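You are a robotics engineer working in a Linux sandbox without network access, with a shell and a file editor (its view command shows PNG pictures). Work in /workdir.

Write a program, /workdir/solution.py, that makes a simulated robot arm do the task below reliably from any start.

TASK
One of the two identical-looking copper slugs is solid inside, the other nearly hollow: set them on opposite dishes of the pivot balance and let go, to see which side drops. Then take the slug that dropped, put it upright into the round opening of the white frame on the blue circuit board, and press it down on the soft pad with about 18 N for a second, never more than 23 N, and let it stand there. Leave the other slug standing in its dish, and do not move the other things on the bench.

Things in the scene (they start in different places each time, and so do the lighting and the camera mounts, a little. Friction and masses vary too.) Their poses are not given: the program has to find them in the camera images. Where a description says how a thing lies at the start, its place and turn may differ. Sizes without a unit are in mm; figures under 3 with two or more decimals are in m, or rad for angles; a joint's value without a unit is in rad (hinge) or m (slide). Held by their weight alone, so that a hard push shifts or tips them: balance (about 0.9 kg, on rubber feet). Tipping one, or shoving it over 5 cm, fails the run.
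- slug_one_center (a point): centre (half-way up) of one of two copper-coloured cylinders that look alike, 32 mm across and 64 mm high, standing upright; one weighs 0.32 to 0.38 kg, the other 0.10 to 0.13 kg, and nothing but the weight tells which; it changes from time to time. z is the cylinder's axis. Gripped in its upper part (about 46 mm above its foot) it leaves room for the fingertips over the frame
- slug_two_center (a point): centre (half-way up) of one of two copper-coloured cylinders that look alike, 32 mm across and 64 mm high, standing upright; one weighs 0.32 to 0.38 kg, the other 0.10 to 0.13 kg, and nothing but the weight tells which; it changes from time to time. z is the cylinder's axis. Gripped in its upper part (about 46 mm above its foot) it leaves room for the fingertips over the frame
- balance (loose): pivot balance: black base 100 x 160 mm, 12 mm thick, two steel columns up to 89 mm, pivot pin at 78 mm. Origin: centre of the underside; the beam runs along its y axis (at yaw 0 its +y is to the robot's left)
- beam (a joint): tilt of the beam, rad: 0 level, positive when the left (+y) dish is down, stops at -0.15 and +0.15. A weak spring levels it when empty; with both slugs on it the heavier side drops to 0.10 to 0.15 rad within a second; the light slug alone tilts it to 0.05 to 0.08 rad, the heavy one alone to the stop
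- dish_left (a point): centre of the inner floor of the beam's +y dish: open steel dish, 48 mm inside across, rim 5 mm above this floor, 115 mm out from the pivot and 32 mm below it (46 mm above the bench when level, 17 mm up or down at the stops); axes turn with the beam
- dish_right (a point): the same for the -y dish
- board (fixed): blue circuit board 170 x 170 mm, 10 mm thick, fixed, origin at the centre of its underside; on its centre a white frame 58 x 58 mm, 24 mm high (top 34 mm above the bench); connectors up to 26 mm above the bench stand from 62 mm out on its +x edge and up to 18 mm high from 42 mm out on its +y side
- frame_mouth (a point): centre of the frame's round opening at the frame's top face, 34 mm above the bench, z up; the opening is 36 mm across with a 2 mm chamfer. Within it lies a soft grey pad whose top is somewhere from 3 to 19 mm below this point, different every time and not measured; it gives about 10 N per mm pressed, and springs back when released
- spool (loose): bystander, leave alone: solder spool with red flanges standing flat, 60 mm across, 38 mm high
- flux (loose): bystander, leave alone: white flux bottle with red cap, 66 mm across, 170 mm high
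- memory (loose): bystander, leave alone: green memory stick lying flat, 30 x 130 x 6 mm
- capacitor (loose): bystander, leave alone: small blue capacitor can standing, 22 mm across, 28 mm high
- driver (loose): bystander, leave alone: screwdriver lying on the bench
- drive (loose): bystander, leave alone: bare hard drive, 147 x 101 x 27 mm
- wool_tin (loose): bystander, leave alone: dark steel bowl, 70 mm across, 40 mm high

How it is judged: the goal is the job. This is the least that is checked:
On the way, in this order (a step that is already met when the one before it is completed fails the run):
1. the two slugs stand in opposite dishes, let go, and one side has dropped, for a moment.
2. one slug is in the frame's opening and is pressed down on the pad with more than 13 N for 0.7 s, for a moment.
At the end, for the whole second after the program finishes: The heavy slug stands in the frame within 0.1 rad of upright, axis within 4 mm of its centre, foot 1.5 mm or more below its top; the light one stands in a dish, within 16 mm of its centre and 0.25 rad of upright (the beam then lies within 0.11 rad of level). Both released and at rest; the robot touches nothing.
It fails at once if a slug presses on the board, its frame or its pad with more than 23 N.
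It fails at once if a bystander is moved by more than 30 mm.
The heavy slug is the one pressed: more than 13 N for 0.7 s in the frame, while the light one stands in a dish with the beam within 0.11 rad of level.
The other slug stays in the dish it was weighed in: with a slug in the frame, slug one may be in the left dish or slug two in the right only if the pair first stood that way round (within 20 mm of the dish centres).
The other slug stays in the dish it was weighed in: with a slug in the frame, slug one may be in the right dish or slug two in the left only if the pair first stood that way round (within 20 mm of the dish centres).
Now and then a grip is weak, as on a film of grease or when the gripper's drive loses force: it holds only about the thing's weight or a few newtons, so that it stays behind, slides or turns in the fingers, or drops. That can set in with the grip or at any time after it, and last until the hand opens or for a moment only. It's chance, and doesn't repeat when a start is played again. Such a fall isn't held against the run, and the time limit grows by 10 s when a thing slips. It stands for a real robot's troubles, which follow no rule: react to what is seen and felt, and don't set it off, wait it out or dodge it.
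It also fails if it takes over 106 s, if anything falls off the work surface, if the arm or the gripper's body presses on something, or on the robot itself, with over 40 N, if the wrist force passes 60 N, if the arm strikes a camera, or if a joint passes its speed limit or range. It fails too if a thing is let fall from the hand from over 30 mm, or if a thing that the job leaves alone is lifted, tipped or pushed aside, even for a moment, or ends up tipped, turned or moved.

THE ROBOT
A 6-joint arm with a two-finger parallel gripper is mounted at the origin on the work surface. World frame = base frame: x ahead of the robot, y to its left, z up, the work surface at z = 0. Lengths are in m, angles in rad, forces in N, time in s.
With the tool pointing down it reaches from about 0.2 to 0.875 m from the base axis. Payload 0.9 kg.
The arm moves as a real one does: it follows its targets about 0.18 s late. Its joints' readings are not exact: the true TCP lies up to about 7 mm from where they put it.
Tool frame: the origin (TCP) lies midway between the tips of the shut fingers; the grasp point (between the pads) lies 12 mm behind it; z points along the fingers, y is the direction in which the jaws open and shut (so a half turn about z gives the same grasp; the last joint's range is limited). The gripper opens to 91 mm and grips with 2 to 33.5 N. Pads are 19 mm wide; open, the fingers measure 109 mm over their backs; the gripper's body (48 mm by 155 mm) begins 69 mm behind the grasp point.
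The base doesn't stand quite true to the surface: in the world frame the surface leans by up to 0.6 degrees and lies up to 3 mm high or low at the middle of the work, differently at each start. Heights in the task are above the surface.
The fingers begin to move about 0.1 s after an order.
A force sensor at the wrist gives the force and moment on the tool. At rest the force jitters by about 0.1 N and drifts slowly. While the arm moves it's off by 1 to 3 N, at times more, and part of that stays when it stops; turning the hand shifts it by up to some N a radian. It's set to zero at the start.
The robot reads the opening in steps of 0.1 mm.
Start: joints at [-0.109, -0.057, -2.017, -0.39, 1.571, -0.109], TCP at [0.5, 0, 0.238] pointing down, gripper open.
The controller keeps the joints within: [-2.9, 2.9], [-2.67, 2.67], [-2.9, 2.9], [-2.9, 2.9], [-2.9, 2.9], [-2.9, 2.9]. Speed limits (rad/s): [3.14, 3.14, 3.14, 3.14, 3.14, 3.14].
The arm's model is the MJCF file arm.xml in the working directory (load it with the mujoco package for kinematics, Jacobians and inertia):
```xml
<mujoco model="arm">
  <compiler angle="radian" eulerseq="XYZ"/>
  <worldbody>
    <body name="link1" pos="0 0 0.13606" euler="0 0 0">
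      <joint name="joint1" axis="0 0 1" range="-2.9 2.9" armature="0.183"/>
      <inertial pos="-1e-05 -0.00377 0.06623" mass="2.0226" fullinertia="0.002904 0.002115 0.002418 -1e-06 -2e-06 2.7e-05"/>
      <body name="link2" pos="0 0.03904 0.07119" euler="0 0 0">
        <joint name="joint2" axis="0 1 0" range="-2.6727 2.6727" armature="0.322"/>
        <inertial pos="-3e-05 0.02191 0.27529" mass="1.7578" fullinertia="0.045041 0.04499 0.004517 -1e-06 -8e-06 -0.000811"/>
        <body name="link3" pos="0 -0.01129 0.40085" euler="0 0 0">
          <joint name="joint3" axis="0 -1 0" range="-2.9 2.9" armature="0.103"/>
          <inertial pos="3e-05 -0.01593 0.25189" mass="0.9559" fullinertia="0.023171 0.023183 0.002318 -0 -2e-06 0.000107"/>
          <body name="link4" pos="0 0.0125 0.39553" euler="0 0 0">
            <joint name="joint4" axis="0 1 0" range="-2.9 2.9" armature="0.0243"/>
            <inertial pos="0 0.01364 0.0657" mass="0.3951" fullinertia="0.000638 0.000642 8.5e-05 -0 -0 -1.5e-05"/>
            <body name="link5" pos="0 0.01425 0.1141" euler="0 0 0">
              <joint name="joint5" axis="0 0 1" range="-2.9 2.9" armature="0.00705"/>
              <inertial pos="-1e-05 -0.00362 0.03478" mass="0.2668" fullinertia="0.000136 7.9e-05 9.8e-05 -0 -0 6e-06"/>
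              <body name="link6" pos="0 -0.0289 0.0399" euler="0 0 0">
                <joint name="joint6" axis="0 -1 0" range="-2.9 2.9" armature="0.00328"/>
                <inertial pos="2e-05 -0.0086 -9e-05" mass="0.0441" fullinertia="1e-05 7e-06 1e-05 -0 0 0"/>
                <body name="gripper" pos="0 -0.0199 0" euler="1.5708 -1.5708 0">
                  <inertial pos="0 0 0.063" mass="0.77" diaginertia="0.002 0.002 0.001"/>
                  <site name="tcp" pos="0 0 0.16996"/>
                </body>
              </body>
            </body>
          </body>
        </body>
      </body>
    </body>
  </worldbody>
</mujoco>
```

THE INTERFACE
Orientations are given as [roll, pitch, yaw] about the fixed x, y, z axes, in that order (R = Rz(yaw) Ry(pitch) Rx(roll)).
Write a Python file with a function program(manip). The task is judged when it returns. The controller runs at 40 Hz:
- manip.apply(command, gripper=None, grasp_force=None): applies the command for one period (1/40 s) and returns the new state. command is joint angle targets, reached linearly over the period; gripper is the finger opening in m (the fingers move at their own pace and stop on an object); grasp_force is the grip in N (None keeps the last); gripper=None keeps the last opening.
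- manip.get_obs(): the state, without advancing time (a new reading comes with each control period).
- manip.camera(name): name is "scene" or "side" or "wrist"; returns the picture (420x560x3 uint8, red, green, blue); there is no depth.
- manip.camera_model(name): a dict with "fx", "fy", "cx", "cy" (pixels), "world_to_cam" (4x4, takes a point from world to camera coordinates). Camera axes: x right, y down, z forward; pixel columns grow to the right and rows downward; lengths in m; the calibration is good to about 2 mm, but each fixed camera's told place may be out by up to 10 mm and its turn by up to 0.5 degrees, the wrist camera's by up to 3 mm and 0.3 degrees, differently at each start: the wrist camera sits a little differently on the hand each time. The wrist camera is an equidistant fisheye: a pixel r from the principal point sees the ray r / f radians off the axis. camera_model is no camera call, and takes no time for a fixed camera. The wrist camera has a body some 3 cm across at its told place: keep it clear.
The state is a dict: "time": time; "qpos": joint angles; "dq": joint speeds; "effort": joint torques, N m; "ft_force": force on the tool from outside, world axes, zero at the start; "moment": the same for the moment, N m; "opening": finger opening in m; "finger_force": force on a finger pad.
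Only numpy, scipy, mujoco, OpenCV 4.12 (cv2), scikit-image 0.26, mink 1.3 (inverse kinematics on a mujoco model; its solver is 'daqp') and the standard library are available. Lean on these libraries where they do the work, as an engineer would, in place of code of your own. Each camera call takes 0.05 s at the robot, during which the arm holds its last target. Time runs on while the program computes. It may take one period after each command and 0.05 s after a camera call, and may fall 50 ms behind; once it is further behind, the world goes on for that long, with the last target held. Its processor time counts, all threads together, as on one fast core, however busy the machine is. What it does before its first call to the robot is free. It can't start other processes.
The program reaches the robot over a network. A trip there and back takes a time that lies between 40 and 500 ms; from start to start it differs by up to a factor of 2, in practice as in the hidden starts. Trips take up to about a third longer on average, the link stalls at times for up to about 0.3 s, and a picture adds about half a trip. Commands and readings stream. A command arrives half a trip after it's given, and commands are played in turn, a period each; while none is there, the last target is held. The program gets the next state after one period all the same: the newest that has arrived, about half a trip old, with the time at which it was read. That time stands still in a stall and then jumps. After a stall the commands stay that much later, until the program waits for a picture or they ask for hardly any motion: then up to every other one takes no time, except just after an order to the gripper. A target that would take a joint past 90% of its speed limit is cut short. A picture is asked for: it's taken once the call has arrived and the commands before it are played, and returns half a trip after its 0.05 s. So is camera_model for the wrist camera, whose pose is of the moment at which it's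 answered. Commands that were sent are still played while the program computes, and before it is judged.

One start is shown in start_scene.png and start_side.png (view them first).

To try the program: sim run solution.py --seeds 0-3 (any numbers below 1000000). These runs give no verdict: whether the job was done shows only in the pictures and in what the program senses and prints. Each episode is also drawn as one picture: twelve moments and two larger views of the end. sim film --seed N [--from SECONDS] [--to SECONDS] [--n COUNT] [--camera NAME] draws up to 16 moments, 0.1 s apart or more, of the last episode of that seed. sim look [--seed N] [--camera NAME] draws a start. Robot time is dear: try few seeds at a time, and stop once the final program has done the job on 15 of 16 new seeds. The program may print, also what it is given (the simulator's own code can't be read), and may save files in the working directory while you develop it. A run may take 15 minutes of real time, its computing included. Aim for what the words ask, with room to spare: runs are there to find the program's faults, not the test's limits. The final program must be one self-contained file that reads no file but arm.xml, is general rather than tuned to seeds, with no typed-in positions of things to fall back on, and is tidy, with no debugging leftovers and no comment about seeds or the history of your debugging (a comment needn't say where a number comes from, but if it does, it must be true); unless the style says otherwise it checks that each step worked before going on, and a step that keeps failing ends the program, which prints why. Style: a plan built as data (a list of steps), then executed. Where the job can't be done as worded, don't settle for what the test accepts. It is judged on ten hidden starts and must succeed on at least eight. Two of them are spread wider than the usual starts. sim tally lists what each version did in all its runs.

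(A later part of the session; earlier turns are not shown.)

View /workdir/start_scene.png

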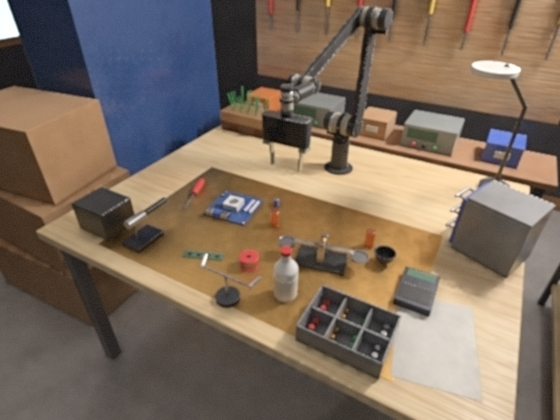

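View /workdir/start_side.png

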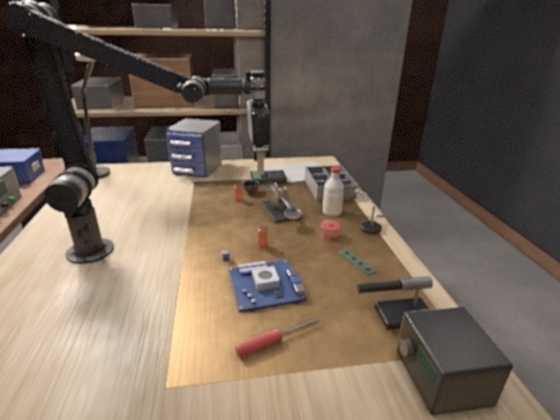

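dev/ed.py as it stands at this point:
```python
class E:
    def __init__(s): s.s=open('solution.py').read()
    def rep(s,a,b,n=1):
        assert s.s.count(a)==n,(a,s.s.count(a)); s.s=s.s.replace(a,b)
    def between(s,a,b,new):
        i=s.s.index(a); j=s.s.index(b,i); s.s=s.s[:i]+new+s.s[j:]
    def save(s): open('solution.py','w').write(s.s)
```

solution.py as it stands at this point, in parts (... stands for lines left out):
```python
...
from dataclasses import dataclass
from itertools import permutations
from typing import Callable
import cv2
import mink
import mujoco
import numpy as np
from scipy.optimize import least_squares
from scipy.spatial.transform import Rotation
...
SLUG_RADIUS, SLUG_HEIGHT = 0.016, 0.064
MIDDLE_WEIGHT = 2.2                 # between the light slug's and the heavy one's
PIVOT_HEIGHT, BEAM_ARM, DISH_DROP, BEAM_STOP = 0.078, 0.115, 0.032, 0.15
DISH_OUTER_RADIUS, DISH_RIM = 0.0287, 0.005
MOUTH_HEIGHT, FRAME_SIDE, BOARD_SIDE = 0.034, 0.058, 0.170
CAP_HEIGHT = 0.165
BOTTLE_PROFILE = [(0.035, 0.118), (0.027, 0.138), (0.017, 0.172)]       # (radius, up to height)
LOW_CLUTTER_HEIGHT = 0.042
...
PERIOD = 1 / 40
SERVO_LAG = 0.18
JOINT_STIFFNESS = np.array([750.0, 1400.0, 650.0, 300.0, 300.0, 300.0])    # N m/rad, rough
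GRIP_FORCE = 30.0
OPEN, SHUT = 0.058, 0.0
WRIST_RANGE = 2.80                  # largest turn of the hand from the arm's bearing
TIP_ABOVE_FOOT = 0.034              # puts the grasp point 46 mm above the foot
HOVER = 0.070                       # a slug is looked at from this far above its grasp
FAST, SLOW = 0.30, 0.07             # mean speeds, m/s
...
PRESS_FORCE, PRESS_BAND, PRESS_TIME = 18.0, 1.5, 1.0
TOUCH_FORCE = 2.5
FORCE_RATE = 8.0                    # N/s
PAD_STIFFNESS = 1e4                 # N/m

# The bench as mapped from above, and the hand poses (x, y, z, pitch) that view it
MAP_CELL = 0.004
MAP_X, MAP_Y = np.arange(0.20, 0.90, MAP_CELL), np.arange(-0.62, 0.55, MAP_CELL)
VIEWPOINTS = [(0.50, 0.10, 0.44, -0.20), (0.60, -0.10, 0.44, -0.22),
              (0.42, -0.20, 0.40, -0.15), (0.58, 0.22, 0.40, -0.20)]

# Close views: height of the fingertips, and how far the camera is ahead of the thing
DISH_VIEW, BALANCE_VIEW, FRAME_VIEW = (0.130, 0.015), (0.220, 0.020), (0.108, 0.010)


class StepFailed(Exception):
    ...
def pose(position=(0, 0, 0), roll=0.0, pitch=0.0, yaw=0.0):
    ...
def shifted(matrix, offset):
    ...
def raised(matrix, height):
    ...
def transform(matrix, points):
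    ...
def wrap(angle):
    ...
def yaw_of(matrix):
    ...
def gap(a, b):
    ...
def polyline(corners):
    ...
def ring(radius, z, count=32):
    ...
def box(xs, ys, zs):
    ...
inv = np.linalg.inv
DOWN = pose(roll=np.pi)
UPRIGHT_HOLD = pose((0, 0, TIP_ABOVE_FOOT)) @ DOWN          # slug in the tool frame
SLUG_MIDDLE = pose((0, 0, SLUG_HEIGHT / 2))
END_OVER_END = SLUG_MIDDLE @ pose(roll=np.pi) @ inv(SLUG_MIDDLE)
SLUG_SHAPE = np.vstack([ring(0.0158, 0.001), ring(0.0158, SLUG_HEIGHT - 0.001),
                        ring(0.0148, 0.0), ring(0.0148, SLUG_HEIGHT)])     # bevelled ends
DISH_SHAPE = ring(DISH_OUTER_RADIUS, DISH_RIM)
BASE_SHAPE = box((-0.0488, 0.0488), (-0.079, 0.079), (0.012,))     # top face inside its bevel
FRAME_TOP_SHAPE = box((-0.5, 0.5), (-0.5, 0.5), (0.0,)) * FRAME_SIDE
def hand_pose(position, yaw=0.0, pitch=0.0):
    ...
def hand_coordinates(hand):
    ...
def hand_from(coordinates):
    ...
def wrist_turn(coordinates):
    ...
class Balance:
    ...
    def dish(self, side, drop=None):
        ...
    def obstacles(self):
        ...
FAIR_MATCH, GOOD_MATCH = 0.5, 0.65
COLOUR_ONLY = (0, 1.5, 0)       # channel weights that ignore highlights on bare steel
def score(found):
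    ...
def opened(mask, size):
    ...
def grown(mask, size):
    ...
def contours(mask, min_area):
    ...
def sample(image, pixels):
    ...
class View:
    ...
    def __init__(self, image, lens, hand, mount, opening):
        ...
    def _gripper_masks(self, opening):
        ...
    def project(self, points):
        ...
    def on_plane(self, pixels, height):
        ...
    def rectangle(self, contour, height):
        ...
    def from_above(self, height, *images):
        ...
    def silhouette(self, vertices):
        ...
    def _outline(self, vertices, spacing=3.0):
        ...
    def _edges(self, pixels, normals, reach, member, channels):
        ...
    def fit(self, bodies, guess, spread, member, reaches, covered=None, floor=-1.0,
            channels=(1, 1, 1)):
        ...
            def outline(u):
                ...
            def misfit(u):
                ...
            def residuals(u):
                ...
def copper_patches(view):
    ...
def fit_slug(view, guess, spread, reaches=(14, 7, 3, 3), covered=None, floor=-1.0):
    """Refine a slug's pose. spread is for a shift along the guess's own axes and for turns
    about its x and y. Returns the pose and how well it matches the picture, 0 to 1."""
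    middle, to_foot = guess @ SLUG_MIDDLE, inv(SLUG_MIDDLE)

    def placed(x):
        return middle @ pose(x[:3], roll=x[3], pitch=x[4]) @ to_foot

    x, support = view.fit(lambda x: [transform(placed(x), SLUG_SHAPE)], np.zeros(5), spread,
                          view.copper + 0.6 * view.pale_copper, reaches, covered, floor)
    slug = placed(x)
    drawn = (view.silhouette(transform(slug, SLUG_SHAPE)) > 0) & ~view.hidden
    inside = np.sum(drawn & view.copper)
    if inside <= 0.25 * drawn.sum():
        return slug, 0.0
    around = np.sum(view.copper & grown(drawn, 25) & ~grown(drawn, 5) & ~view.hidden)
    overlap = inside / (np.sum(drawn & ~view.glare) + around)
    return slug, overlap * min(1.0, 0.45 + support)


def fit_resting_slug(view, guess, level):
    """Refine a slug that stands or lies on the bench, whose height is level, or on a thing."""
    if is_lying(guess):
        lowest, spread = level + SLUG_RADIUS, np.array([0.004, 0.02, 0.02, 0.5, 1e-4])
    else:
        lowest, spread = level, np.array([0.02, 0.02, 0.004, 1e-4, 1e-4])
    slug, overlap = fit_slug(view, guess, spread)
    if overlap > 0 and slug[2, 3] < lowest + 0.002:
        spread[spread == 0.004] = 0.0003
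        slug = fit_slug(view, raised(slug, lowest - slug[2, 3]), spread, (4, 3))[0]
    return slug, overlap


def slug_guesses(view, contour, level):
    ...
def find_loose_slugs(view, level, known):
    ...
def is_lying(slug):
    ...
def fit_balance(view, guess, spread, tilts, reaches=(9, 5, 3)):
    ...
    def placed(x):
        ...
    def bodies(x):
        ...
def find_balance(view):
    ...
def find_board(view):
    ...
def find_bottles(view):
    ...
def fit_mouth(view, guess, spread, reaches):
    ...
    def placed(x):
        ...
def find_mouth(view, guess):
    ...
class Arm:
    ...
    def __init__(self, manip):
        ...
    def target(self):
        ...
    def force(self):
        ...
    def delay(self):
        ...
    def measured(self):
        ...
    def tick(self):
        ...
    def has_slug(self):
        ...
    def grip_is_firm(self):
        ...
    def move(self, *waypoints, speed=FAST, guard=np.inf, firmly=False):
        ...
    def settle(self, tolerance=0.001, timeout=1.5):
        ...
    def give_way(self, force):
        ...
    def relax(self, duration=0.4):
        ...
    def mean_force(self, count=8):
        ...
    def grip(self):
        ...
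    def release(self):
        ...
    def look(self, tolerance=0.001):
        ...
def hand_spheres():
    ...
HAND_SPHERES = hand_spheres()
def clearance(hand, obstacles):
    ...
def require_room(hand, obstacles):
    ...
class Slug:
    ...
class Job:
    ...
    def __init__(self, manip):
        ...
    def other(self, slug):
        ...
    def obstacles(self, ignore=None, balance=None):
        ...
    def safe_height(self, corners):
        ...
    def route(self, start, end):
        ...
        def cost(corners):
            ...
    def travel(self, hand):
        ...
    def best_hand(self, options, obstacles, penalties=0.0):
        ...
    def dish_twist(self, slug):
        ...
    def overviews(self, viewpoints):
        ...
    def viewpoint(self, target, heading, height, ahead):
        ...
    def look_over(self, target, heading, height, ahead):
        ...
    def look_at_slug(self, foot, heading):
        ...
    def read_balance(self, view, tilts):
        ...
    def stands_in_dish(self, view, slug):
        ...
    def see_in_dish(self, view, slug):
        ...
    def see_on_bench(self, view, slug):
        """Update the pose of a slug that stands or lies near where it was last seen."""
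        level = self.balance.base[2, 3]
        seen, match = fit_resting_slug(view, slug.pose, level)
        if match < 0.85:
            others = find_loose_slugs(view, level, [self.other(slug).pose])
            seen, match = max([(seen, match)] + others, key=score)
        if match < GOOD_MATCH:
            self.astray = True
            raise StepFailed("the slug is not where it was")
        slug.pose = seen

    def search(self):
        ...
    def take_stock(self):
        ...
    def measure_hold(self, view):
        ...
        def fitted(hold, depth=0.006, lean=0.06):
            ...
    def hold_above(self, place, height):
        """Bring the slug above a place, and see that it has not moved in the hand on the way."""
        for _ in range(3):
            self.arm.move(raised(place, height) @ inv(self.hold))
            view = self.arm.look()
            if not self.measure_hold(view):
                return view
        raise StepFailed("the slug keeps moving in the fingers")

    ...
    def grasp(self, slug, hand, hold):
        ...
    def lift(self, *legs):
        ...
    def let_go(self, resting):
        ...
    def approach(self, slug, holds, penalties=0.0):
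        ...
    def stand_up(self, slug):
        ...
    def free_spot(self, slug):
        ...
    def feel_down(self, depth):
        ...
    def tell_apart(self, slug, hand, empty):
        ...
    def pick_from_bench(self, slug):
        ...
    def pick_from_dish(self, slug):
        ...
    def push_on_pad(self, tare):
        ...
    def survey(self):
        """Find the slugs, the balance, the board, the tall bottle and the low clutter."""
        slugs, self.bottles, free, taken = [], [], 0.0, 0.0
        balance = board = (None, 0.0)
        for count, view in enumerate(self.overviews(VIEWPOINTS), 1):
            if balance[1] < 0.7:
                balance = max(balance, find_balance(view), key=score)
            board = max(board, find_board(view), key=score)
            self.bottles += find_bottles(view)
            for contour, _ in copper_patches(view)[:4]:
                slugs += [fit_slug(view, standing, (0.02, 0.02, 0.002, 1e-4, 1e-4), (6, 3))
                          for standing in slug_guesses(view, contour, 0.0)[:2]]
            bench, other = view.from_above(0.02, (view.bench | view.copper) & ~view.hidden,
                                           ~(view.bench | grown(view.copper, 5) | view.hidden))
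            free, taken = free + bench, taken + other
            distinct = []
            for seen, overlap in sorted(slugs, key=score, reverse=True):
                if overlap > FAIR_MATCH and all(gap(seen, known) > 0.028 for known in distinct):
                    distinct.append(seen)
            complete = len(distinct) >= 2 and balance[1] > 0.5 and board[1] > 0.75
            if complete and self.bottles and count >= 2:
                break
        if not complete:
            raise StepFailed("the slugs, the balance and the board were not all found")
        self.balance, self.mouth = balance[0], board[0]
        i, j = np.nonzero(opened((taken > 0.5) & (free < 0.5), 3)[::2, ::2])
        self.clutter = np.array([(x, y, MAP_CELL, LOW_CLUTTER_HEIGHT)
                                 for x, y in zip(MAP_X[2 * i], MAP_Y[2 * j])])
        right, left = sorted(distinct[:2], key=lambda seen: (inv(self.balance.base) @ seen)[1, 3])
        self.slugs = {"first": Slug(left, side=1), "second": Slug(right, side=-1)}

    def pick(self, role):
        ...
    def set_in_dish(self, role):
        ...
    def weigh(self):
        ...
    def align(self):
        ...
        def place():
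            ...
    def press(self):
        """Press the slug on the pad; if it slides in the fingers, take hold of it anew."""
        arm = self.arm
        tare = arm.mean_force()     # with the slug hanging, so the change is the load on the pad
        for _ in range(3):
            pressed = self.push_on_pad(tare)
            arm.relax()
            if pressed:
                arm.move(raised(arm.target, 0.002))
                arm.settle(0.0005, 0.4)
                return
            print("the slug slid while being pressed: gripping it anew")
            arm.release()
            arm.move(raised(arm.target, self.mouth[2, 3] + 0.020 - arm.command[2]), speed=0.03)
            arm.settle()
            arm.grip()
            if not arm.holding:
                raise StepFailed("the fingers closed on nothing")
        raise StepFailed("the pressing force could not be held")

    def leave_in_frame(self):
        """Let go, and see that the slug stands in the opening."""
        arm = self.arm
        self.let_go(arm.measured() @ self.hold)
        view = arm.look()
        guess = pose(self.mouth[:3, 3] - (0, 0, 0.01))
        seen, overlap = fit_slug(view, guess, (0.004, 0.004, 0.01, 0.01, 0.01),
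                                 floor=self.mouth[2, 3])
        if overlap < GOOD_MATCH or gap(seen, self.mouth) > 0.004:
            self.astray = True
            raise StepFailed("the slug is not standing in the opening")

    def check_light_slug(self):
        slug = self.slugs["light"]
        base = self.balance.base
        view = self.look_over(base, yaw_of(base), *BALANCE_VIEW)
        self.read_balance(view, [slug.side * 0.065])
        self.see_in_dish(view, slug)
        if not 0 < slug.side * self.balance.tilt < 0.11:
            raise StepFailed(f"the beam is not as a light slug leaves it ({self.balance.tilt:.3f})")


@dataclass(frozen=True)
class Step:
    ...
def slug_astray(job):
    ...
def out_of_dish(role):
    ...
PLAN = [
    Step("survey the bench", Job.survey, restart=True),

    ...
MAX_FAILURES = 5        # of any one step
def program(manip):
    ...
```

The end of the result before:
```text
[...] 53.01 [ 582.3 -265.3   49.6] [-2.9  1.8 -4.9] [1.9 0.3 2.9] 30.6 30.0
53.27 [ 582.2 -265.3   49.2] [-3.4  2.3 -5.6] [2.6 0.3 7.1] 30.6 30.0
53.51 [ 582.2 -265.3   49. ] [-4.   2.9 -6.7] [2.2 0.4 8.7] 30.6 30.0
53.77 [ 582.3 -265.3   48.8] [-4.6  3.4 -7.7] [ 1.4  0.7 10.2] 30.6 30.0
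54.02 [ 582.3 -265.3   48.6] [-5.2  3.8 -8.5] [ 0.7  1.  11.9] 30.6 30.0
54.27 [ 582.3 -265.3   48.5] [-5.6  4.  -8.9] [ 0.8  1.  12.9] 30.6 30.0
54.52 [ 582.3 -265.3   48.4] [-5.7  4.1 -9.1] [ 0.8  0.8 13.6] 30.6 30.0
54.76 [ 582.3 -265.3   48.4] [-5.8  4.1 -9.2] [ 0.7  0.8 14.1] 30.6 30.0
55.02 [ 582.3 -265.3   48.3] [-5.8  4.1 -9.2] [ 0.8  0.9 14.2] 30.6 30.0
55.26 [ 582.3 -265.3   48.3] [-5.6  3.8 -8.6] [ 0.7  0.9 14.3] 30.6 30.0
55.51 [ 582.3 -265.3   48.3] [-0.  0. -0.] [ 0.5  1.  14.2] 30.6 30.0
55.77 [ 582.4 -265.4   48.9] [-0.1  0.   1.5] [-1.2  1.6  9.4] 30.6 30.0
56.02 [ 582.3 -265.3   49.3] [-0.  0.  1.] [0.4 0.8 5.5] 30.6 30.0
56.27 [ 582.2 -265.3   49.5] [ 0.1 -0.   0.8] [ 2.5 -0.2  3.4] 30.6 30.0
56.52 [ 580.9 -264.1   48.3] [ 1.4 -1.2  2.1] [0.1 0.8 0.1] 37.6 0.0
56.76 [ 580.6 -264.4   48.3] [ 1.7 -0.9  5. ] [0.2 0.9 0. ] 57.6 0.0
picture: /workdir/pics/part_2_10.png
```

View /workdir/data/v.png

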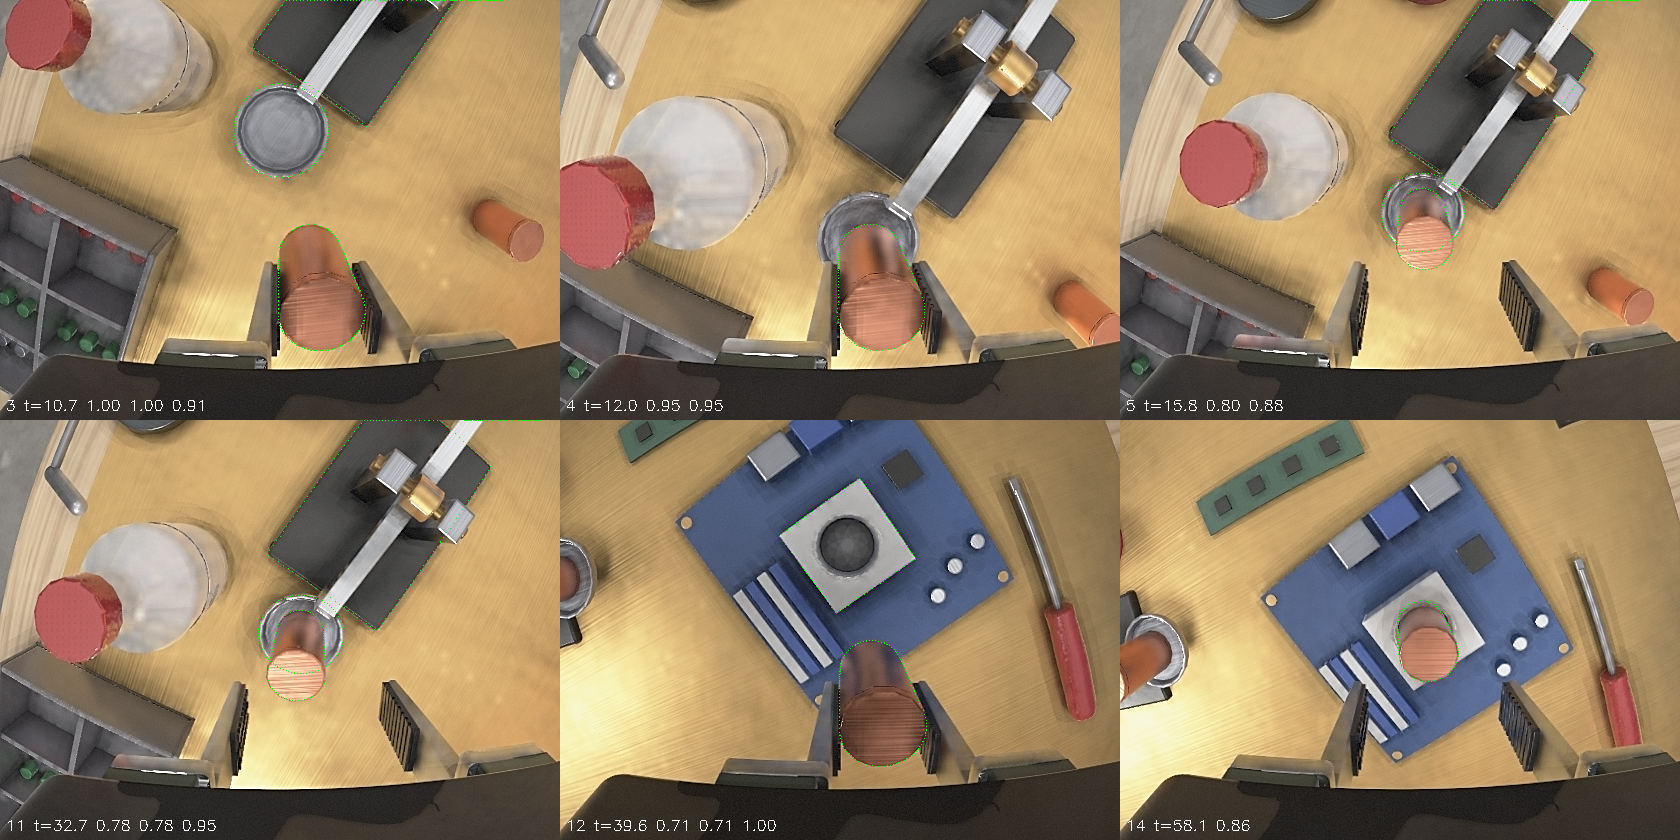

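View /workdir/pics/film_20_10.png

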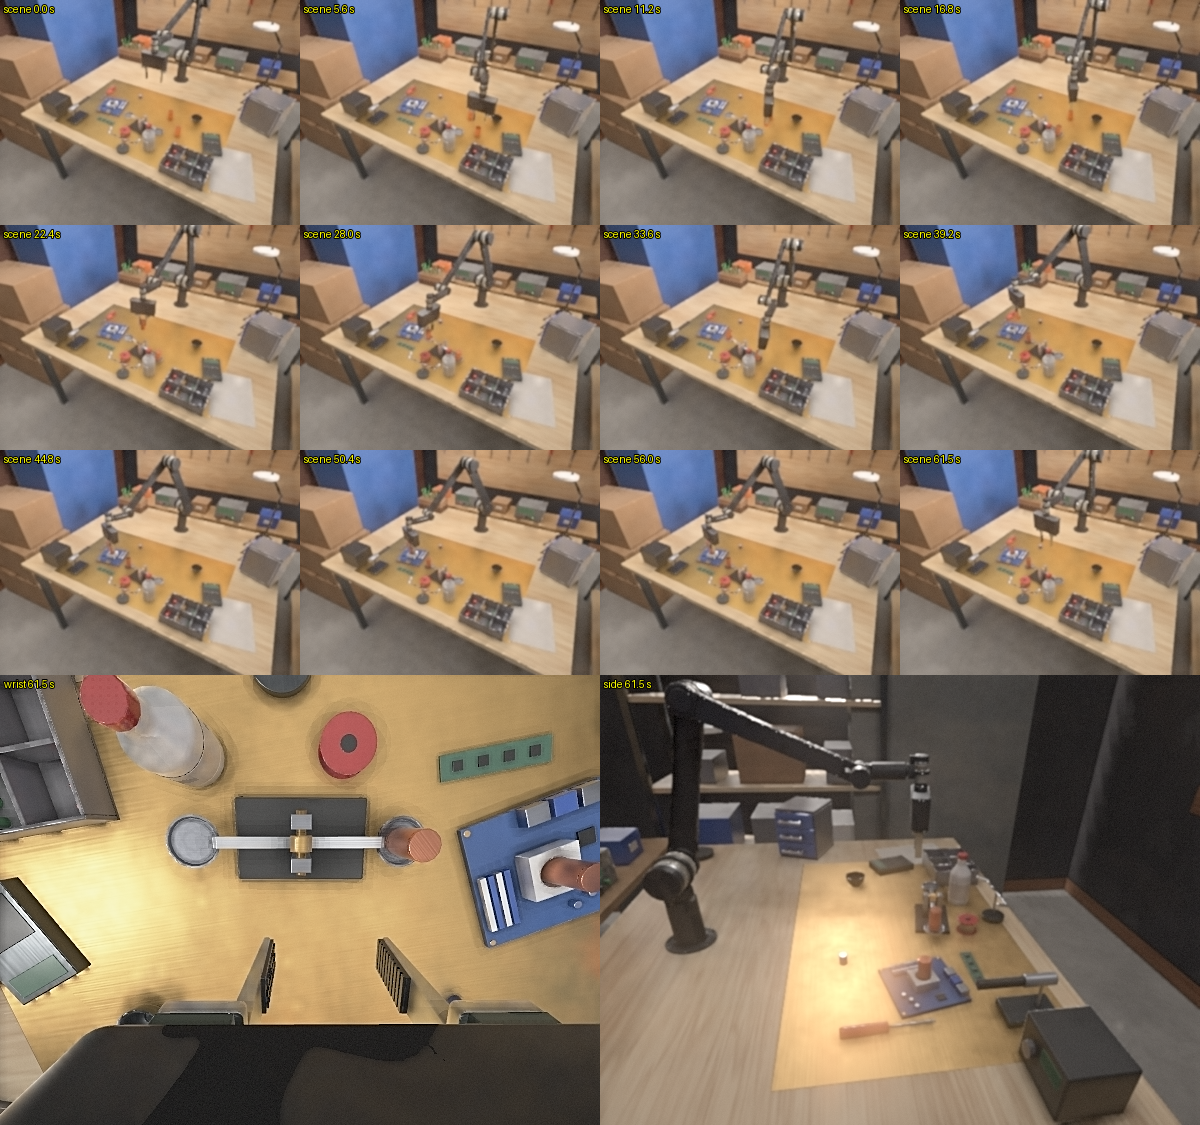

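```bash
cd /workdir; python - <<'EOF'
import sys; sys.path.insert(0,'dev')
from ed import E
e=E()
e.rep("            self.arm.move(raised(place, height) @ inv(self.hold))\n","            self.arm.move(raised(place, height) @ inv(self.hold), guard=9.0)\n")
e.rep("        tare = arm.mean_force()     # with","        entry = arm.target\n        tare = arm.mean_force()     # with")
e.rep("arm.move(raised(arm.target, self.mouth[2, 3] + 0.020 - arm.command[2]), speed=0.03)","arm.move(raised(entry, self.mouth[2, 3] + 0.020 - entry[2, 3]), speed=0.03)")
e.rep("(0.42, -0.20, 0.40, -0.15), (0.58, 0.22, 0.40, -0.20)]","(0.58, 0.22, 0.40, -0.20), (0.40, 0.20, 0.40, -0.15), (0.42, -0.20, 0.40, -0.15)]")
e.rep('''            raise StepFailed("the slug is not standing in the opening")
''','''            raise StepFailed("the slug is not standing in the opening")
        print(f"the heavy slug stands {1000 * gap(seen, self.mouth):.1f} mm from the centre")
''')
e.rep('''({self.balance.tilt:.3f})")
''','''({self.balance.tilt:.3f})")
        offset = gap(slug.pose, self.balance.dish(slug.side))
        print(f"the light slug stands {1000 * offset:.1f} mm from its dish's centre, "
              f"the beam {abs(self.balance.tilt):.3f} rad from level")
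''')
e.s=e.s.replace("overlap > FAIR","match > FAIR").replace("for seen, overlap in","for seen, match in").replace("seen, overlap = fit_slug(view, guess, (0.004, 0.004","seen, match = fit_slug(view, guess, (0.004, 0.004").replace("if overlap < GOOD_MATCH","if match < GOOD_MATCH")
e.rep('''    slug, overlap = fit_slug(view, guess, spread)
    if overlap > 0 and''','''    slug, match = fit_slug(view, guess, spread)
    if match > 0 and''')
e.rep("    return slug, overlap\n","    return slug, match\n")
e.save()
EOF
sed -n '1,75p;440,1120p' solution.py; awk 'length>100{print FILENAME": "FNR}' solution.py; wc -l solution.py
```

```text
"""Weigh two copper slugs on a pivot balance, then press the heavy one into the frame.

Everything is found with the wrist camera: colour gives a first guess, and the
known shapes are then fitted to the edges in the picture. A slug in the hand is
measured in the same picture as the place it goes to, so errors of the camera
mount and of the joint readings largely cancel. The job itself is PLAN, at the end.

Poses are 4x4 matrices. A slug's frame has its origin at the foot and z along the axis.
"""
from dataclasses import dataclass
from itertools import permutations
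from typing import Callable

import cv2
import mink
import mujoco
import numpy as np
from scipy.optimize import least_squares
from scipy.spatial.transform import Rotation

cv2.setNumThreads(1)

# Things (m, rad, N)
SLUG_RADIUS, SLUG_HEIGHT = 0.016, 0.064
MIDDLE_WEIGHT = 2.2                 # between the light slug's and the heavy one's
PIVOT_HEIGHT, BEAM_ARM, DISH_DROP, BEAM_STOP = 0.078, 0.115, 0.032, 0.15
DISH_OUTER_RADIUS, DISH_RIM = 0.0287, 0.005
MOUTH_HEIGHT, FRAME_SIDE, BOARD_SIDE = 0.034, 0.058, 0.170
CAP_HEIGHT = 0.165
BOTTLE_PROFILE = [(0.035, 0.118), (0.027, 0.138), (0.017, 0.172)]       # (radius, up to height)
LOW_CLUTTER_HEIGHT = 0.042

# Robot
PERIOD = 1 / 40
SERVO_LAG = 0.18
JOINT_STIFFNESS = np.array([750.0, 1400.0, 650.0, 300.0, 300.0, 300.0])    # N m/rad, rough
GRIP_FORCE = 30.0
OPEN, SHUT = 0.058, 0.0
WRIST_RANGE = 2.80                  # largest turn of the hand from the arm's bearing
TIP_ABOVE_FOOT = 0.034              # puts the grasp point 46 mm above the foot
HOVER = 0.070                       # a slug is looked at from this far above its grasp
FAST, SLOW = 0.30, 0.07             # mean speeds, m/s

# Pressing
PRESS_FORCE, PRESS_BAND, PRESS_TIME = 18.0, 1.5, 1.0
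TOUCH_FORCE = 2.5
FORCE_RATE = 8.0                    # N/s
PAD_STIFFNESS = 1e4                 # N/m

# The bench as mapped from above, and the hand poses (x, y, z, pitch) that view it
MAP_CELL = 0.004
MAP_X, MAP_Y = np.arange(0.20, 0.90, MAP_CELL), np.arange(-0.62, 0.55, MAP_CELL)
VIEWPOINTS = [(0.50, 0.10, 0.44, -0.20), (0.60, -0.10, 0.44, -0.22),
              (0.58, 0.22, 0.40, -0.20), (0.40, 0.20, 0.40, -0.15), (0.42, -0.20, 0.40, -0.15)]

# Close views: height of the fingertips, and how far the camera is ahead of the thing
DISH_VIEW, BALANCE_VIEW, FRAME_VIEW = (0.130, 0.015), (0.220, 0.020), (0.108, 0.010)


class StepFailed(Exception):
    """A step did not have its intended result."""


# ---------------------------------------------------------------- geometry

def pose(position=(0, 0, 0), roll=0.0, pitch=0.0, yaw=0.0):
    matrix = np.eye(4)
    matrix[:3, :3] = Rotation.from_euler("xyz", [roll, pitch, yaw]).as_matrix()
    matrix[:3, 3] = position
    return matrix


def shifted(matrix, offset):
    moved = matrix.copy()
    moved[:3, 3] += offset
    black, = view.from_above(0.012, dark)
    discs = 1.5 * cv2.blur(steel, (10, 10)) - cv2.blur(steel, (21, 21))
    black = cv2.blur(black, (5, 5))
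    probes = [(2.0, discs, 0, side * BEAM_ARM) for side in (1, -1)]
    for x, y, _ in box((-1, 1), (-0.06, 0.06), (0,)):
        probes += [(0.25, black, 0.036 * x, y), (-0.25, black, 0.066 * x, y)]
    best = (-np.inf, None)
    for yaw in np.arange(-np.pi / 2, np.pi / 2, 0.05):
        turn = pose(yaw=yaw)[:2, :2] / MAP_CELL
        score = sum(weight * np.roll(image, -np.round(turn @ (x, y)).astype(int), (0, 1))
                    for weight, image, x, y in probes)
        i, j = np.unravel_index(np.argmax(score), score.shape)
        if score[i, j] > best[0]:
            best = (score[i, j], pose((MAP_X[i], MAP_Y[j], 0), yaw=yaw))
    return fit_balance(view, Balance(best[1]), (0.01, 0.01, 0.004, 0.05, 0.003), [0.0], (6, 4, 3))


def find_board(view):
    """Rough pose of the frame's mouth from the blue square, and how square that is."""
    best = (None, 0.0)
    for contour in contours(grown(view.blue, 3), 1500):
        middle, length, width, direction = view.rectangle(contour, 0.01)
        quality = 1 - (abs(length - BOARD_SIDE) + abs(width - BOARD_SIDE)) / BOARD_SIDE
        if quality > best[1] and MAP_Y[0] < middle[1] < MAP_Y[-1] and middle[0] > MAP_X[0]:
            best = (pose((middle[0], middle[1], MOUTH_HEIGHT), yaw=direction), quality)
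    return best


def find_bottles(view):
    """Positions of red things the size of the flux bottle's cap."""
    caps = [view.rectangle(contour, CAP_HEIGHT) for contour in contours(view.red, 150)
            if contour.min() > 0]
    return [middle[:2] for middle, length, width, _ in caps if width > 0.018 and length < 0.038]


def fit_mouth(view, guess, spread, reaches):
    """Refine the mouth's pose (spread: x, y, z, yaw) on the square top of the frame."""
    def placed(x):
        return pose(x[:3], yaw=x[3])

    x, support = view.fit(lambda x: [transform(placed(x), FRAME_TOP_SHAPE)],
                          np.r_[guess[:3, 3], yaw_of(guess)], spread, view.grey / 80, reaches,
                          grown(view.copper, 9))
    return placed(x), support


def find_mouth(view, guess):
    """Find the frame near a rough guess, seen from straight above."""
    for contour in contours(opened(view.neutral & ~grown(view.blue, 3), 7), 2000):
        middle, length, width, direction = view.rectangle(contour, guess[2, 3])
        square = 0.75 * FRAME_SIDE < width and length < 1.3 * FRAME_SIDE
        if square and np.linalg.norm(middle - guess[:3, 3]) < 0.04:
            guess = pose(middle, yaw=direction)
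            break
    return fit_mouth(view, guess, (0.01, 0.01, 0.006, 0.1), (10, 5, 3, 2))


# ---------------------------------------------------------------- robot

class Arm:
    """Cartesian motion, gripper and wrist camera."""

    def __init__(self, manip):
        self.manip = manip
        model = mujoco.MjModel.from_xml_path("arm.xml")
        self.goal, self.probe = mink.Configuration(model), mink.Configuration(model)
        self.task = mink.FrameTask("tcp", "site", position_cost=1.0, orientation_cost=0.3)
        self.limits = [mink.ConfigurationLimit(model)]
        self.state = manip.get_obs()
        self.goal.update(np.array(self.state["qpos"]))
        self.command = hand_coordinates(self.measured())
        self.preload = np.zeros(6)      # added to the joint targets to push with
        self.opening, self.holding = None, False
        self.lens = manip.camera_model("wrist")
        self.state = manip.get_obs()
        self.mount = inv(self.measured()) @ inv(np.array(self.lens["world_to_cam"]))
        self.picture_times = []

    @property
    def target(self):
        return hand_from(self.command)

    @property
    def force(self):
        return np.array(self.state["ft_force"])

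    @property
    def delay(self):
        """Time from giving a command to reading its effect; a picture takes 1.5 trips."""
        return SERVO_LAG + (np.median(self.picture_times) - 0.05) / 1.5

    def measured(self):
        self.probe.update(np.array(self.state["qpos"]))
        return self.probe.get_transform_frame_to_world("tcp", "site").as_matrix()

    def tick(self):
        """Send the present command for one period. Returns whether the reading is new."""
        self.task.set_target(mink.SE3.from_matrix(self.target))
        for _ in range(2):
            speed = mink.solve_ik(self.goal, [self.task], PERIOD, "daqp", damping=1e-6,
                                  limits=self.limits)
            self.goal.integrate_inplace(speed, PERIOD)
        before = self.state["time"]
        self.state = self.manip.apply(self.goal.q + self.preload, gripper=self.opening,
                                      grasp_force=GRIP_FORCE)
        if self.holding and not self.has_slug():
            self.holding = False
            raise StepFailed("the slug slipped out of the fingers")
        return self.state["time"] > before

    def has_slug(self):
        return abs(self.state["opening"] - 2 * SLUG_RADIUS) < 0.005

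    def grip_is_firm(self):
        return self.has_slug() and self.state["finger_force"] > 0.5 * GRIP_FORCE

    def move(self, *waypoints, speed=FAST, guard=np.inf, firmly=False):
        """Pass through hand poses on overlapping minimum-jerk legs.

        The hand stops if the force changes by more than guard or, going firmly, if the grip
        weakens. Returns whether it got through."""
        points = [self.command] + [hand_coordinates(hand) for hand in waypoints]
        legs = np.diff(points, axis=0)
        turns = np.abs(np.diff([wrist_turn(point) for point in points]))
        lengths = np.linalg.norm(legs[:, :3], axis=1)
        times = np.max([lengths / speed, 1.9 * np.sqrt(lengths), turns / 1.2,
                        np.abs(legs[:, 3:5]).max(axis=1) / 0.7, np.full(len(legs), 0.15)], axis=0)
        overlaps = 0.3 * np.minimum(times[:-1], times[1:])
        starts = np.r_[0, np.cumsum(times[:-1] - overlaps)]
        tare = self.force
        for time in np.arange(PERIOD, starts[-1] + times[-1] + PERIOD, PERIOD):
            s = np.clip((time - starts) / times, 0, 1)
            self.command = points[0] + (s ** 3 * (10 - 15 * s + 6 * s ** 2)) @ legs
            self.tick()
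            if np.linalg.norm(self.force - tare) > guard or (firmly and not self.grip_is_firm()):
                self.command = hand_coordinates(self.measured())
                return False
        return True

    def settle(self, tolerance=0.001, timeout=1.5):
        """Wait until the hand has reached its target, or has come to rest short of it."""
        history = []
        for _ in range(int(timeout / PERIOD)):
            if not self.tick():
                continue
            position = self.measured()[:3, 3]
            history.append(position)
            resting = len(history) > 16 and np.linalg.norm(position - history[-8]) < 0.0002
            if resting or np.linalg.norm(position - self.command[:3]) < tolerance:
                return

    def give_way(self, force):
        """Shift the joint targets so that the force on the tool falls by this much."""
        jacobian = self.probe.get_frame_jacobian("tcp", "site")[:3]
        self.preload += jacobian.T @ (self.measured()[:3, :3].T @ force) / JOINT_STIFFNESS

    def relax(self, duration=0.4):
        """Take back the preload and stay where the hand is."""
        self.command = hand_coordinates(self.measured())
        for share in np.linspace(1, 0, int(duration / PERIOD)):
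            self.preload *= share
            self.tick()

    def mean_force(self, count=8):
        readings = []
        while len(readings) < count:
            if self.tick():
                readings.append(self.force)
        return np.mean(readings, axis=0)

    def grip(self):
        self.opening, widths = SHUT, []
        for _ in range(int(2.0 / PERIOD)):
            if self.tick():
                widths.append(self.state["opening"])
            if len(widths) > 6 and widths[-1] < 0.040 and np.ptp(widths[-6:]) < 0.0004:
                break
        self.holding = self.has_slug()

    def release(self):
        self.opening, self.holding = OPEN, False
        for _ in range(int(2.0 / PERIOD)):
            self.tick()
            if self.state["opening"] > OPEN - 0.006:
                return
        raise StepFailed("the fingers did not open")

    def look(self, tolerance=0.001):
        self.settle(tolerance)
        asked = self.state["time"]
        image = self.manip.camera("wrist")
        self.state = self.manip.get_obs()
        self.picture_times.append(self.state["time"] - asked)
        return View(image, self.lens, self.measured(), self.mount, self.state["opening"])


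def hand_spheres():
    """Spheres (x, y, z, radius) in the tool frame that cover the open hand and its camera."""
    fingers = [(x, side * (OPEN / 2 + 0.005), z, 0.007)
               for side in (1, -1) for x in (-0.005, 0.005) for z in (-0.005, -0.02, -0.04, -0.06)]
    body = [(x, y, z, 0.012) for x in (-0.014, 0.014) for y in np.linspace(-0.068, 0.068, 7)
            for z in (-0.090, -0.130)]
    return np.array(fingers + body + [(0.071, -0.016, -0.149, 0.022), (0, 0, -0.2, 0.045)])


HAND_SPHERES = hand_spheres()


def clearance(hand, obstacles):
    """Least distance from the open hand to upright cylinders (x, y, radius, height)."""
    centres = transform(hand, HAND_SPHERES[:, :3])[:, None]
    sideways = np.linalg.norm(centres[..., :2] - obstacles[:, :2], axis=2) - obstacles[:, 2]
    distance = np.maximum(sideways, centres[..., 2] - obstacles[:, 3]) - HAND_SPHERES[:, 3:]
    return distance.min(initial=1.0)


def require_room(hand, obstacles):
    if clearance(hand, obstacles) < -0.003:     # both are modelled a little too large
        raise StepFailed("there is no room for the hand")


# ---------------------------------------------------------------- the job

@dataclass
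class Slug:
    """What is known about one slug."""
    pose: np.ndarray
    side: int = 0               # the dish it is weighed in
    in_dish: bool = False


class Job:
    """What the robot knows about the bench, and the steps of the plan."""

    def __init__(self, manip):
        self.arm = Arm(manip)
        self.slugs = {}         # by role: "first", "second" and, once weighed, "heavy", "light"
        self.balance = self.mouth = self.carried = None
        self.hold = UPRIGHT_HOLD
        self.jaw_offset = 0.0   # where the camera sees the middle between the jaws, along tool y
        self.bottles, self.clutter = [], np.zeros((0, 4))
        self.failures = 0
        self.astray = False     # a slug is not where it was thought to be
        self.mixed_up = False   # both were out of their dishes, so either may be the heavy one

    # ---- keeping clear

    def other(self, slug):
        return next(s for s in self.slugs.values() if s is not slug)

    def obstacles(self, ignore=None, balance=None):
        """The tall things, as upright cylinders (x, y, radius, height)."""
        balance = balance or self.balance
        rows = list(balance.obstacles()) if balance else []
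        for x, y in self.bottles:
            rows += [(x, y, radius, height) for radius, height in BOTTLE_PROFILE]
        for slug in self.slugs.values():
            if slug is not ignore and slug is not self.carried:
                x, y, z = (slug.pose @ SLUG_MIDDLE)[:3, 3]
                rows.append((x, y, 0.022, z + SLUG_HEIGHT / 2))
        return np.array(rows).reshape(-1, 4)

    def safe_height(self, corners):
        """Height of the fingertips that clears all that stands along a polyline."""
        obstacles = self.obstacles()
        offsets = polyline(corners)[:, None] - obstacles[:, :2]
        distance = np.linalg.norm(offsets, axis=2).min(axis=0) - obstacles[:, 2]
        # (half-width, depth below the fingertips) of the fingers, the gripper's body, a slug
        parts = [(0.05, 0.0), (0.10, -0.075)]
        if self.arm.holding:
            parts.append((0.022, max(self.hold[2, 3], TIP_ABOVE_FOOT)))
        return 0.018 + max(obstacles[distance < width, 3].max(initial=LOW_CLUTTER_HEIGHT) + depth
< truncated lines 348-462 >
... match = fit_resting_slug(view, slug.pose, level)
        if match < 0.85:
            others = find_loose_slugs(view, level, [self.other(slug).pose])
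            seen, match = max([(seen, match)] + others, key=score)
        if match < GOOD_MATCH:
            self.astray = True
            raise StepFailed("the slug is not where it was")
        slug.pose = seen

    def search(self):
        """Find both slugs anew, since one that falls on the balance can throw the other off."""
        pair = [self.slugs["first"], self.slugs["second"]]
        x, y = (pair[0].pose[:2, 3] + pair[1].pose[:2, 3]) / 2
        loose = []
        for slug in pair:
            slug.in_dish = False
        for view in self.overviews([(x - 0.03, y, 0.36, -0.15)] + VIEWPOINTS):
            balance, support = fit_balance(view, self.balance, (0.01, 0.01, 0.001, 0.05, 0.1),
                                           [-0.1, 0.1], (14, 8, 5, 3))
            if support > 0.6:
                self.balance = balance
            missing = [s for s in pair if not (s.in_dish or self.stands_in_dish(view, s))]
            known = loose + [slug.pose for slug in pair if slug.in_dish]
            loose += [seen for seen, _ in find_loose_slugs(view, self.balance.base[2, 3], known)]
            if len(loose) >= len(missing):
                break
        else:
            raise StepFailed("a slug is nowhere to be seen")
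        poses = min(permutations(loose, len(missing)),
                    key=lambda poses: sum(gap(s.pose, p) for s, p in zip(missing, poses)))
        for slug, seen in zip(missing, poses):
            slug.pose = seen
        self.astray, self.mixed_up = False, len(missing) == 2 and "heavy" in self.slugs

    def take_stock(self):
        """After a failure: stop pushing, and note a slug that is no longer in the hand."""
        self.failures += 1
        self.arm.preload[:] = 0
        if self.carried and not self.arm.holding:
            slug, self.carried = self.carried, None
            slug.pose, self.astray = pose(np.r_[self.arm.measured()[:2, 3], 0.0]), True

    def measure_hold(self, view):
        """Measure how the slug sits in the hand. Its depth and lean are hard to tell apart
        in a picture, so they are kept close to the known ones unless it has clearly moved.
        Returns whether it has."""
        def fitted(hold, depth=0.006, lean=0.06):
            return fit_slug(view, view.hand @ hold, (0.004, 0.003, depth, 1e-4, lean),
                            (20, 10, 5, 3, 2), view.fingers)

        seen, match = fitted(self.hold)
        if match < 0.8:
            grasp = pose((0, 0, -0.012))
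            holds = [grasp @ pose(pitch=turn) @ inv(grasp) @ pose((0, 0, slide)) @ UPRIGHT_HOLD
                     for turn in (-0.6, 0.0, 0.6) for slide in (0.0, 0.018)]
            seen, match = max([(seen, match)] + [fitted(hold) for hold in holds], key=score)
        if match < FAIR_MATCH:
            raise StepFailed("the slug cannot be made out in the hand")
        change = inv(view.hand @ self.hold) @ seen
        moved = abs(change[2, 3]) > 0.012 or abs(change[0, 2]) > 0.1
        if moved:
            print("the slug has shifted in the fingers")
        else:
            seen, _ = fitted(self.hold, 0.002, 0.012)
        self.hold = inv(view.hand) @ seen
        self.jaw_offset = (self.hold @ SLUG_MIDDLE)[1, 3]
        return moved

    def hold_above(self, place, height):
        """Bring the slug above a place, and see that it has not moved in the hand on the way."""
        for _ in range(3):
            self.arm.move(raised(place, height) @ inv(self.hold), guard=9.0)
            view = self.arm.look()
            if not self.measure_hold(view):
                return view
        raise StepFailed("the slug keeps moving in the fingers")

    # ---- handling

    def grasp(self, slug, hand, hold):
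        """Come down along the fingers onto a grasp pose and close the hand."""
        arm = self.arm
        above = hand @ pose((0, 0, -0.04))
        arm.move(above)
        arm.settle(0.002)
        if not arm.move(hand, speed=SLOW, guard=9.0):
            arm.move(above, speed=SLOW)
            raise StepFailed("the fingers met something on the way to the slug")
        arm.settle()
        arm.grip()
        if not arm.holding:
            arm.release()
            arm.move(above, hand @ pose((0, 0, -HOVER)))
            raise StepFailed("the fingers closed on nothing")
        self.carried, self.hold = slug, hold

    def lift(self, *legs):
        """Raise the slug just grasped along (hand pose, speed) legs. If the grip is felt
        to weaken, set it back down."""
        arm, start = self.arm, self.arm.target
        for hand, speed in legs:
            if not arm.move(hand, speed=speed, firmly=True):
                arm.move(start, speed=SLOW, guard=7.0)
                arm.settle()
                self.let_go(self.carried.pose)
                raise StepFailed("the grip went weak")

    def let_go(self, resting):
        """Leave the carried slug at a pose and draw the hand back along its fingers."""
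        slug, self.carried = self.carried, None
        slug.pose = resting
        self.arm.release()
        self.arm.move(self.arm.target @ pose((0, 0, -HOVER)), speed=0.1)

    def approach(self, slug, holds, penalties=0.0):
        """Hover over a slug on the bench until it has been measured from the side it will be
        grasped from. Returns the best of the holds, or None if the slug is not as thought."""
        lying = is_lying(slug.pose)
        for _ in range(3):
            options = [[slug.pose @ inv(hold)] for hold in holds]
            best = self.best_hand(options, self.obstacles(slug), penalties)
            expected = slug.pose @ SLUG_MIDDLE
            view = self.look_at_slug(np.r_[expected[:2, 3], slug.pose[2, 3]],
                                     yaw_of(slug.pose @ inv(holds[best])))
            self.see_on_bench(view, slug)
            if is_lying(slug.pose) != lying:
                return None
            if slug.pose[:3, 2] @ expected[:3, 2] < 0:
                slug.pose = slug.pose @ END_OVER_END
            if gap(slug.pose @ SLUG_MIDDLE, expected) < 0.012:
                require_room(slug.pose @ inv(holds[best]), self.obstacles(slug))
                return holds[best]
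        raise StepFailed("the slug does not come to rest")

    def stand_up(self, slug):
        """Take a lying slug with the hand aslant, turn it upright and put it down."""
        arm = self.arm
        # In the lying slug's frame x points down; the grasp is a little above its axis.
        grasp_point = SLUG_MIDDLE @ pose((-0.005, 0, 0))
        options = [(end, slant, flip) for end in (1, -1) for slant in (0.785, 0.5)
                   for flip in (0, np.pi)]
        holds = [inv(grasp_point @ pose(pitch=np.pi / 2 + end * slant) @ pose((0, 0, 0.012), yaw=flip))
                 for end, slant, flip in options]
        hold = self.approach(slug, holds, np.array([0.785 - slant for _, slant, _ in options]))
        if hold is None:
            return
        self.grasp(slug, slug.pose @ inv(hold) @ pose((0, -self.jaw_offset, 0)), hold)
        if hold[2, 2] > 0:      # the end nearer the wrist becomes the top
            hold = hold @ END_OVER_END
        spot = self.free_spot(slug)
        headings = np.arctan2(spot[1], spot[0]) + np.arange(0, 2 * np.pi, np.pi / 6)
        places = [pose(spot, yaw=heading) for heading in headings]
        place = places[self.best_hand([[place @ inv(hold)] for place in places], self.obstacles())]
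        hand = place @ inv(hold)
        self.lift((raised(arm.target, 0.11), 0.15))
        arm.move(raised(hand, 0.11), raised(hand, 0.012))
        arm.settle()
        self.feel_down(0.025)
        self.let_go(place)

    def free_spot(self, slug):
        """A place on the bench near a slug, with room for the hand all around."""
        things = np.vstack([self.obstacles(slug), self.clutter])
        spots = box(np.arange(0.36, 0.62, 0.02), np.arange(-0.3, 0.3, 0.02), (0.0,))
        room = (np.linalg.norm(spots[:, None, :2] - things[:, :2], axis=2) - things[:, 2]).min(axis=1)
        way = np.linalg.norm(spots - slug.pose[:3, 3], axis=1)
        return spots[np.argmax(np.minimum(room, 0.10) - 0.1 * way)]

    def feel_down(self, depth):
        """Lower the hand until it touches, never commanding far beyond where it is."""
        arm = self.arm
        tare, lowest = arm.mean_force(), arm.command[2] - depth
        while arm.force[2] - tare[2] < TOUCH_FORCE and arm.command[2] > lowest:
            arm.command[2] = max(arm.command[2] - 0.008 * PERIOD, arm.measured()[2, 3] - 0.002)
            arm.tick()
        arm.command[2] = arm.measured()[2, 3]

    def tell_apart(self, slug, hand, empty):
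        """Feel whether the slug just lifted from a hand pose is the one that was meant."""
        self.arm.settle()
        weight = (empty - self.arm.mean_force(16))[2]
        self.mixed_up = False
        if (weight > MIDDLE_WEIGHT) != (slug is self.slugs["heavy"]):
            other = self.other(slug)
            self.arm.move(raised(hand, 0.008))
            self.arm.settle()
            self.feel_down(0.02)
            self.let_go(slug.pose)
            slug.pose, other.pose = other.pose, slug.pose
            raise StepFailed("that was the other slug")

    def pick_from_bench(self, slug):
        holds = [UPRIGHT_HOLD @ pose(yaw=turn) for turn in np.arange(0, 2 * np.pi, np.pi / 12)]
        for _ in range(3):
            if is_lying(slug.pose):
                self.stand_up(slug)
                continue
            hold = self.approach(slug, holds)
            if hold is not None:
                hand = slug.pose @ inv(hold) @ pose((0, -self.jaw_offset, 0))
                empty = self.arm.mean_force() if self.mixed_up else None
                self.grasp(slug, hand, shifted(UPRIGHT_HOLD, (0, self.jaw_offset, 0)))
                self.lift((raised(hand, HOVER), 0.1))
                if self.mixed_up:
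                    self.tell_apart(slug, hand, empty)
                return
        raise StepFailed("the slug could not be stood up")

    def pick_from_dish(self, slug):
        arm, side = self.arm, slug.side
        twist = self.dish_twist(slug)
        dish = self.balance.dish(side) @ twist
        view = self.look_at_slug(dish[:3, 3], yaw_of(dish))
        self.read_balance(view, [self.balance.tilt, side * 0.12])
        self.see_in_dish(view, slug)
        hold = shifted(UPRIGHT_HOLD, (0, self.jaw_offset, 0))
        self.grasp(slug, slug.pose @ twist @ inv(hold), hold)
        # The dish rises as it is relieved: go up with it before lifting off.
        hand_on_dish = inv(self.balance.dish(side)) @ arm.target
        self.lift((self.balance.dish(side, -0.02) @ hand_on_dish, 0.025),
                  (raised(self.balance.dish(side, -0.08) @ hand_on_dish, 0.022), 0.05))
        slug.in_dish = False
        self.balance.tilt = -side * 0.065 if self.other(slug).in_dish else 0.0

    def push_on_pad(self, tare):
        """Go down into the opening under force control and hold the pressing force.
        Returns False if the slug slides in the fingers instead."""
        arm = self.arm
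        gain = 0.55 / arm.delay             # 1/s, low enough not to overshoot
        touched_at, held_since = None, None
        deadline = arm.state["time"] + 14.0
        while arm.state["time"] < deadline:
            if not arm.tick():              # never push on without a new reading
                continue
            force, height = arm.force - tare, arm.measured()[2, 3]
            if force[2] > TOUCH_FORCE:
                touched_at = height if touched_at is None else touched_at
                excess = force - np.r_[np.clip(force[:2], -0.5, 0.5), PRESS_FORCE]
                change = np.clip(gain * excess, -FORCE_RATE, FORCE_RATE) * PERIOD
                arm.give_way(change)
                arm.command[2] += change[2] / PAD_STIFFNESS
            else:
                touched_at = None
                arm.preload *= 0.9
                arm.command[2] = max(arm.command[2] - 0.006 * PERIOD, height - 0.0014)
            sliding = touched_at is not None and touched_at - height > 0.005
            if sliding or height < self.mouth[2, 3] + 0.005:
                break
            if abs(force[2] - PRESS_FORCE) > PRESS_BAND:
                held_since = None
            elif held_since is None:
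                held_since = arm.state["time"]
            elif arm.state["time"] - held_since >= PRESS_TIME:
                print(f"pressed with {force[2]:.1f} N")
                return True
        return False

    # ---- steps

    def survey(self):
        """Find the slugs, the balance, the board, the tall bottle and the low clutter."""
        slugs, self.bottles, free, taken = [], [], 0.0, 0.0
        balance = board = (None, 0.0)
        for count, view in enumerate(self.overviews(VIEWPOINTS), 1):
            if balance[1] < 0.7:
                balance = max(balance, find_balance(view), key=score)
            board = max(board, find_board(view), key=score)
            self.bottles += find_bottles(view)
            for contour, _ in copper_patches(view)[:4]:
                slugs += [fit_slug(view, standing, (0.02, 0.02, 0.002, 1e-4, 1e-4), (6, 3))
                          for standing in slug_guesses(view, contour, 0.0)[:2]]
            bench, other = view.from_above(0.02, (view.bench | view.copper) & ~view.hidden,
                                           ~(view.bench | grown(view.copper, 5) | view.hidden))
            free, taken = free + bench, taken + other
            distinct = []
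            for seen, match in sorted(slugs, key=score, reverse=True):
                if match > FAIR_MATCH and all(gap(seen, known) > 0.028 for known in distinct):
                    distinct.append(seen)
            complete = len(distinct) >= 2 and balance[1] > 0.5 and board[1] > 0.75
            if complete and self.bottles and count >= 2:
                break
        if not complete:
            raise StepFailed("the slugs, the balance and the board were not all found")
        self.balance, self.mouth = balance[0], board[0]
        i, j = np.nonzero(opened((taken > 0.5) & (free < 0.5), 3)[::2, ::2])
        self.clutter = np.array([(x, y, MAP_CELL, LOW_CLUTTER_HEIGHT)
                                 for x, y in zip(MAP_X[2 * i], MAP_Y[2 * j])])
        right, left = sorted(distinct[:2], key=lambda seen: (inv(self.balance.base) @ seen)[1, 3])
        self.slugs = {"first": Slug(left, side=1), "second": Slug(right, side=-1)}

    def pick(self, role):
        """Take a slug in the hand, wherever it is."""
        slug = self.slugs[role]
        if self.carried is not slug:
            (self.pick_from_dish if slug.in_dish else self.pick_from_bench)(slug)
solution.py: 967
solution.py: 990
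1296 solution.py
```

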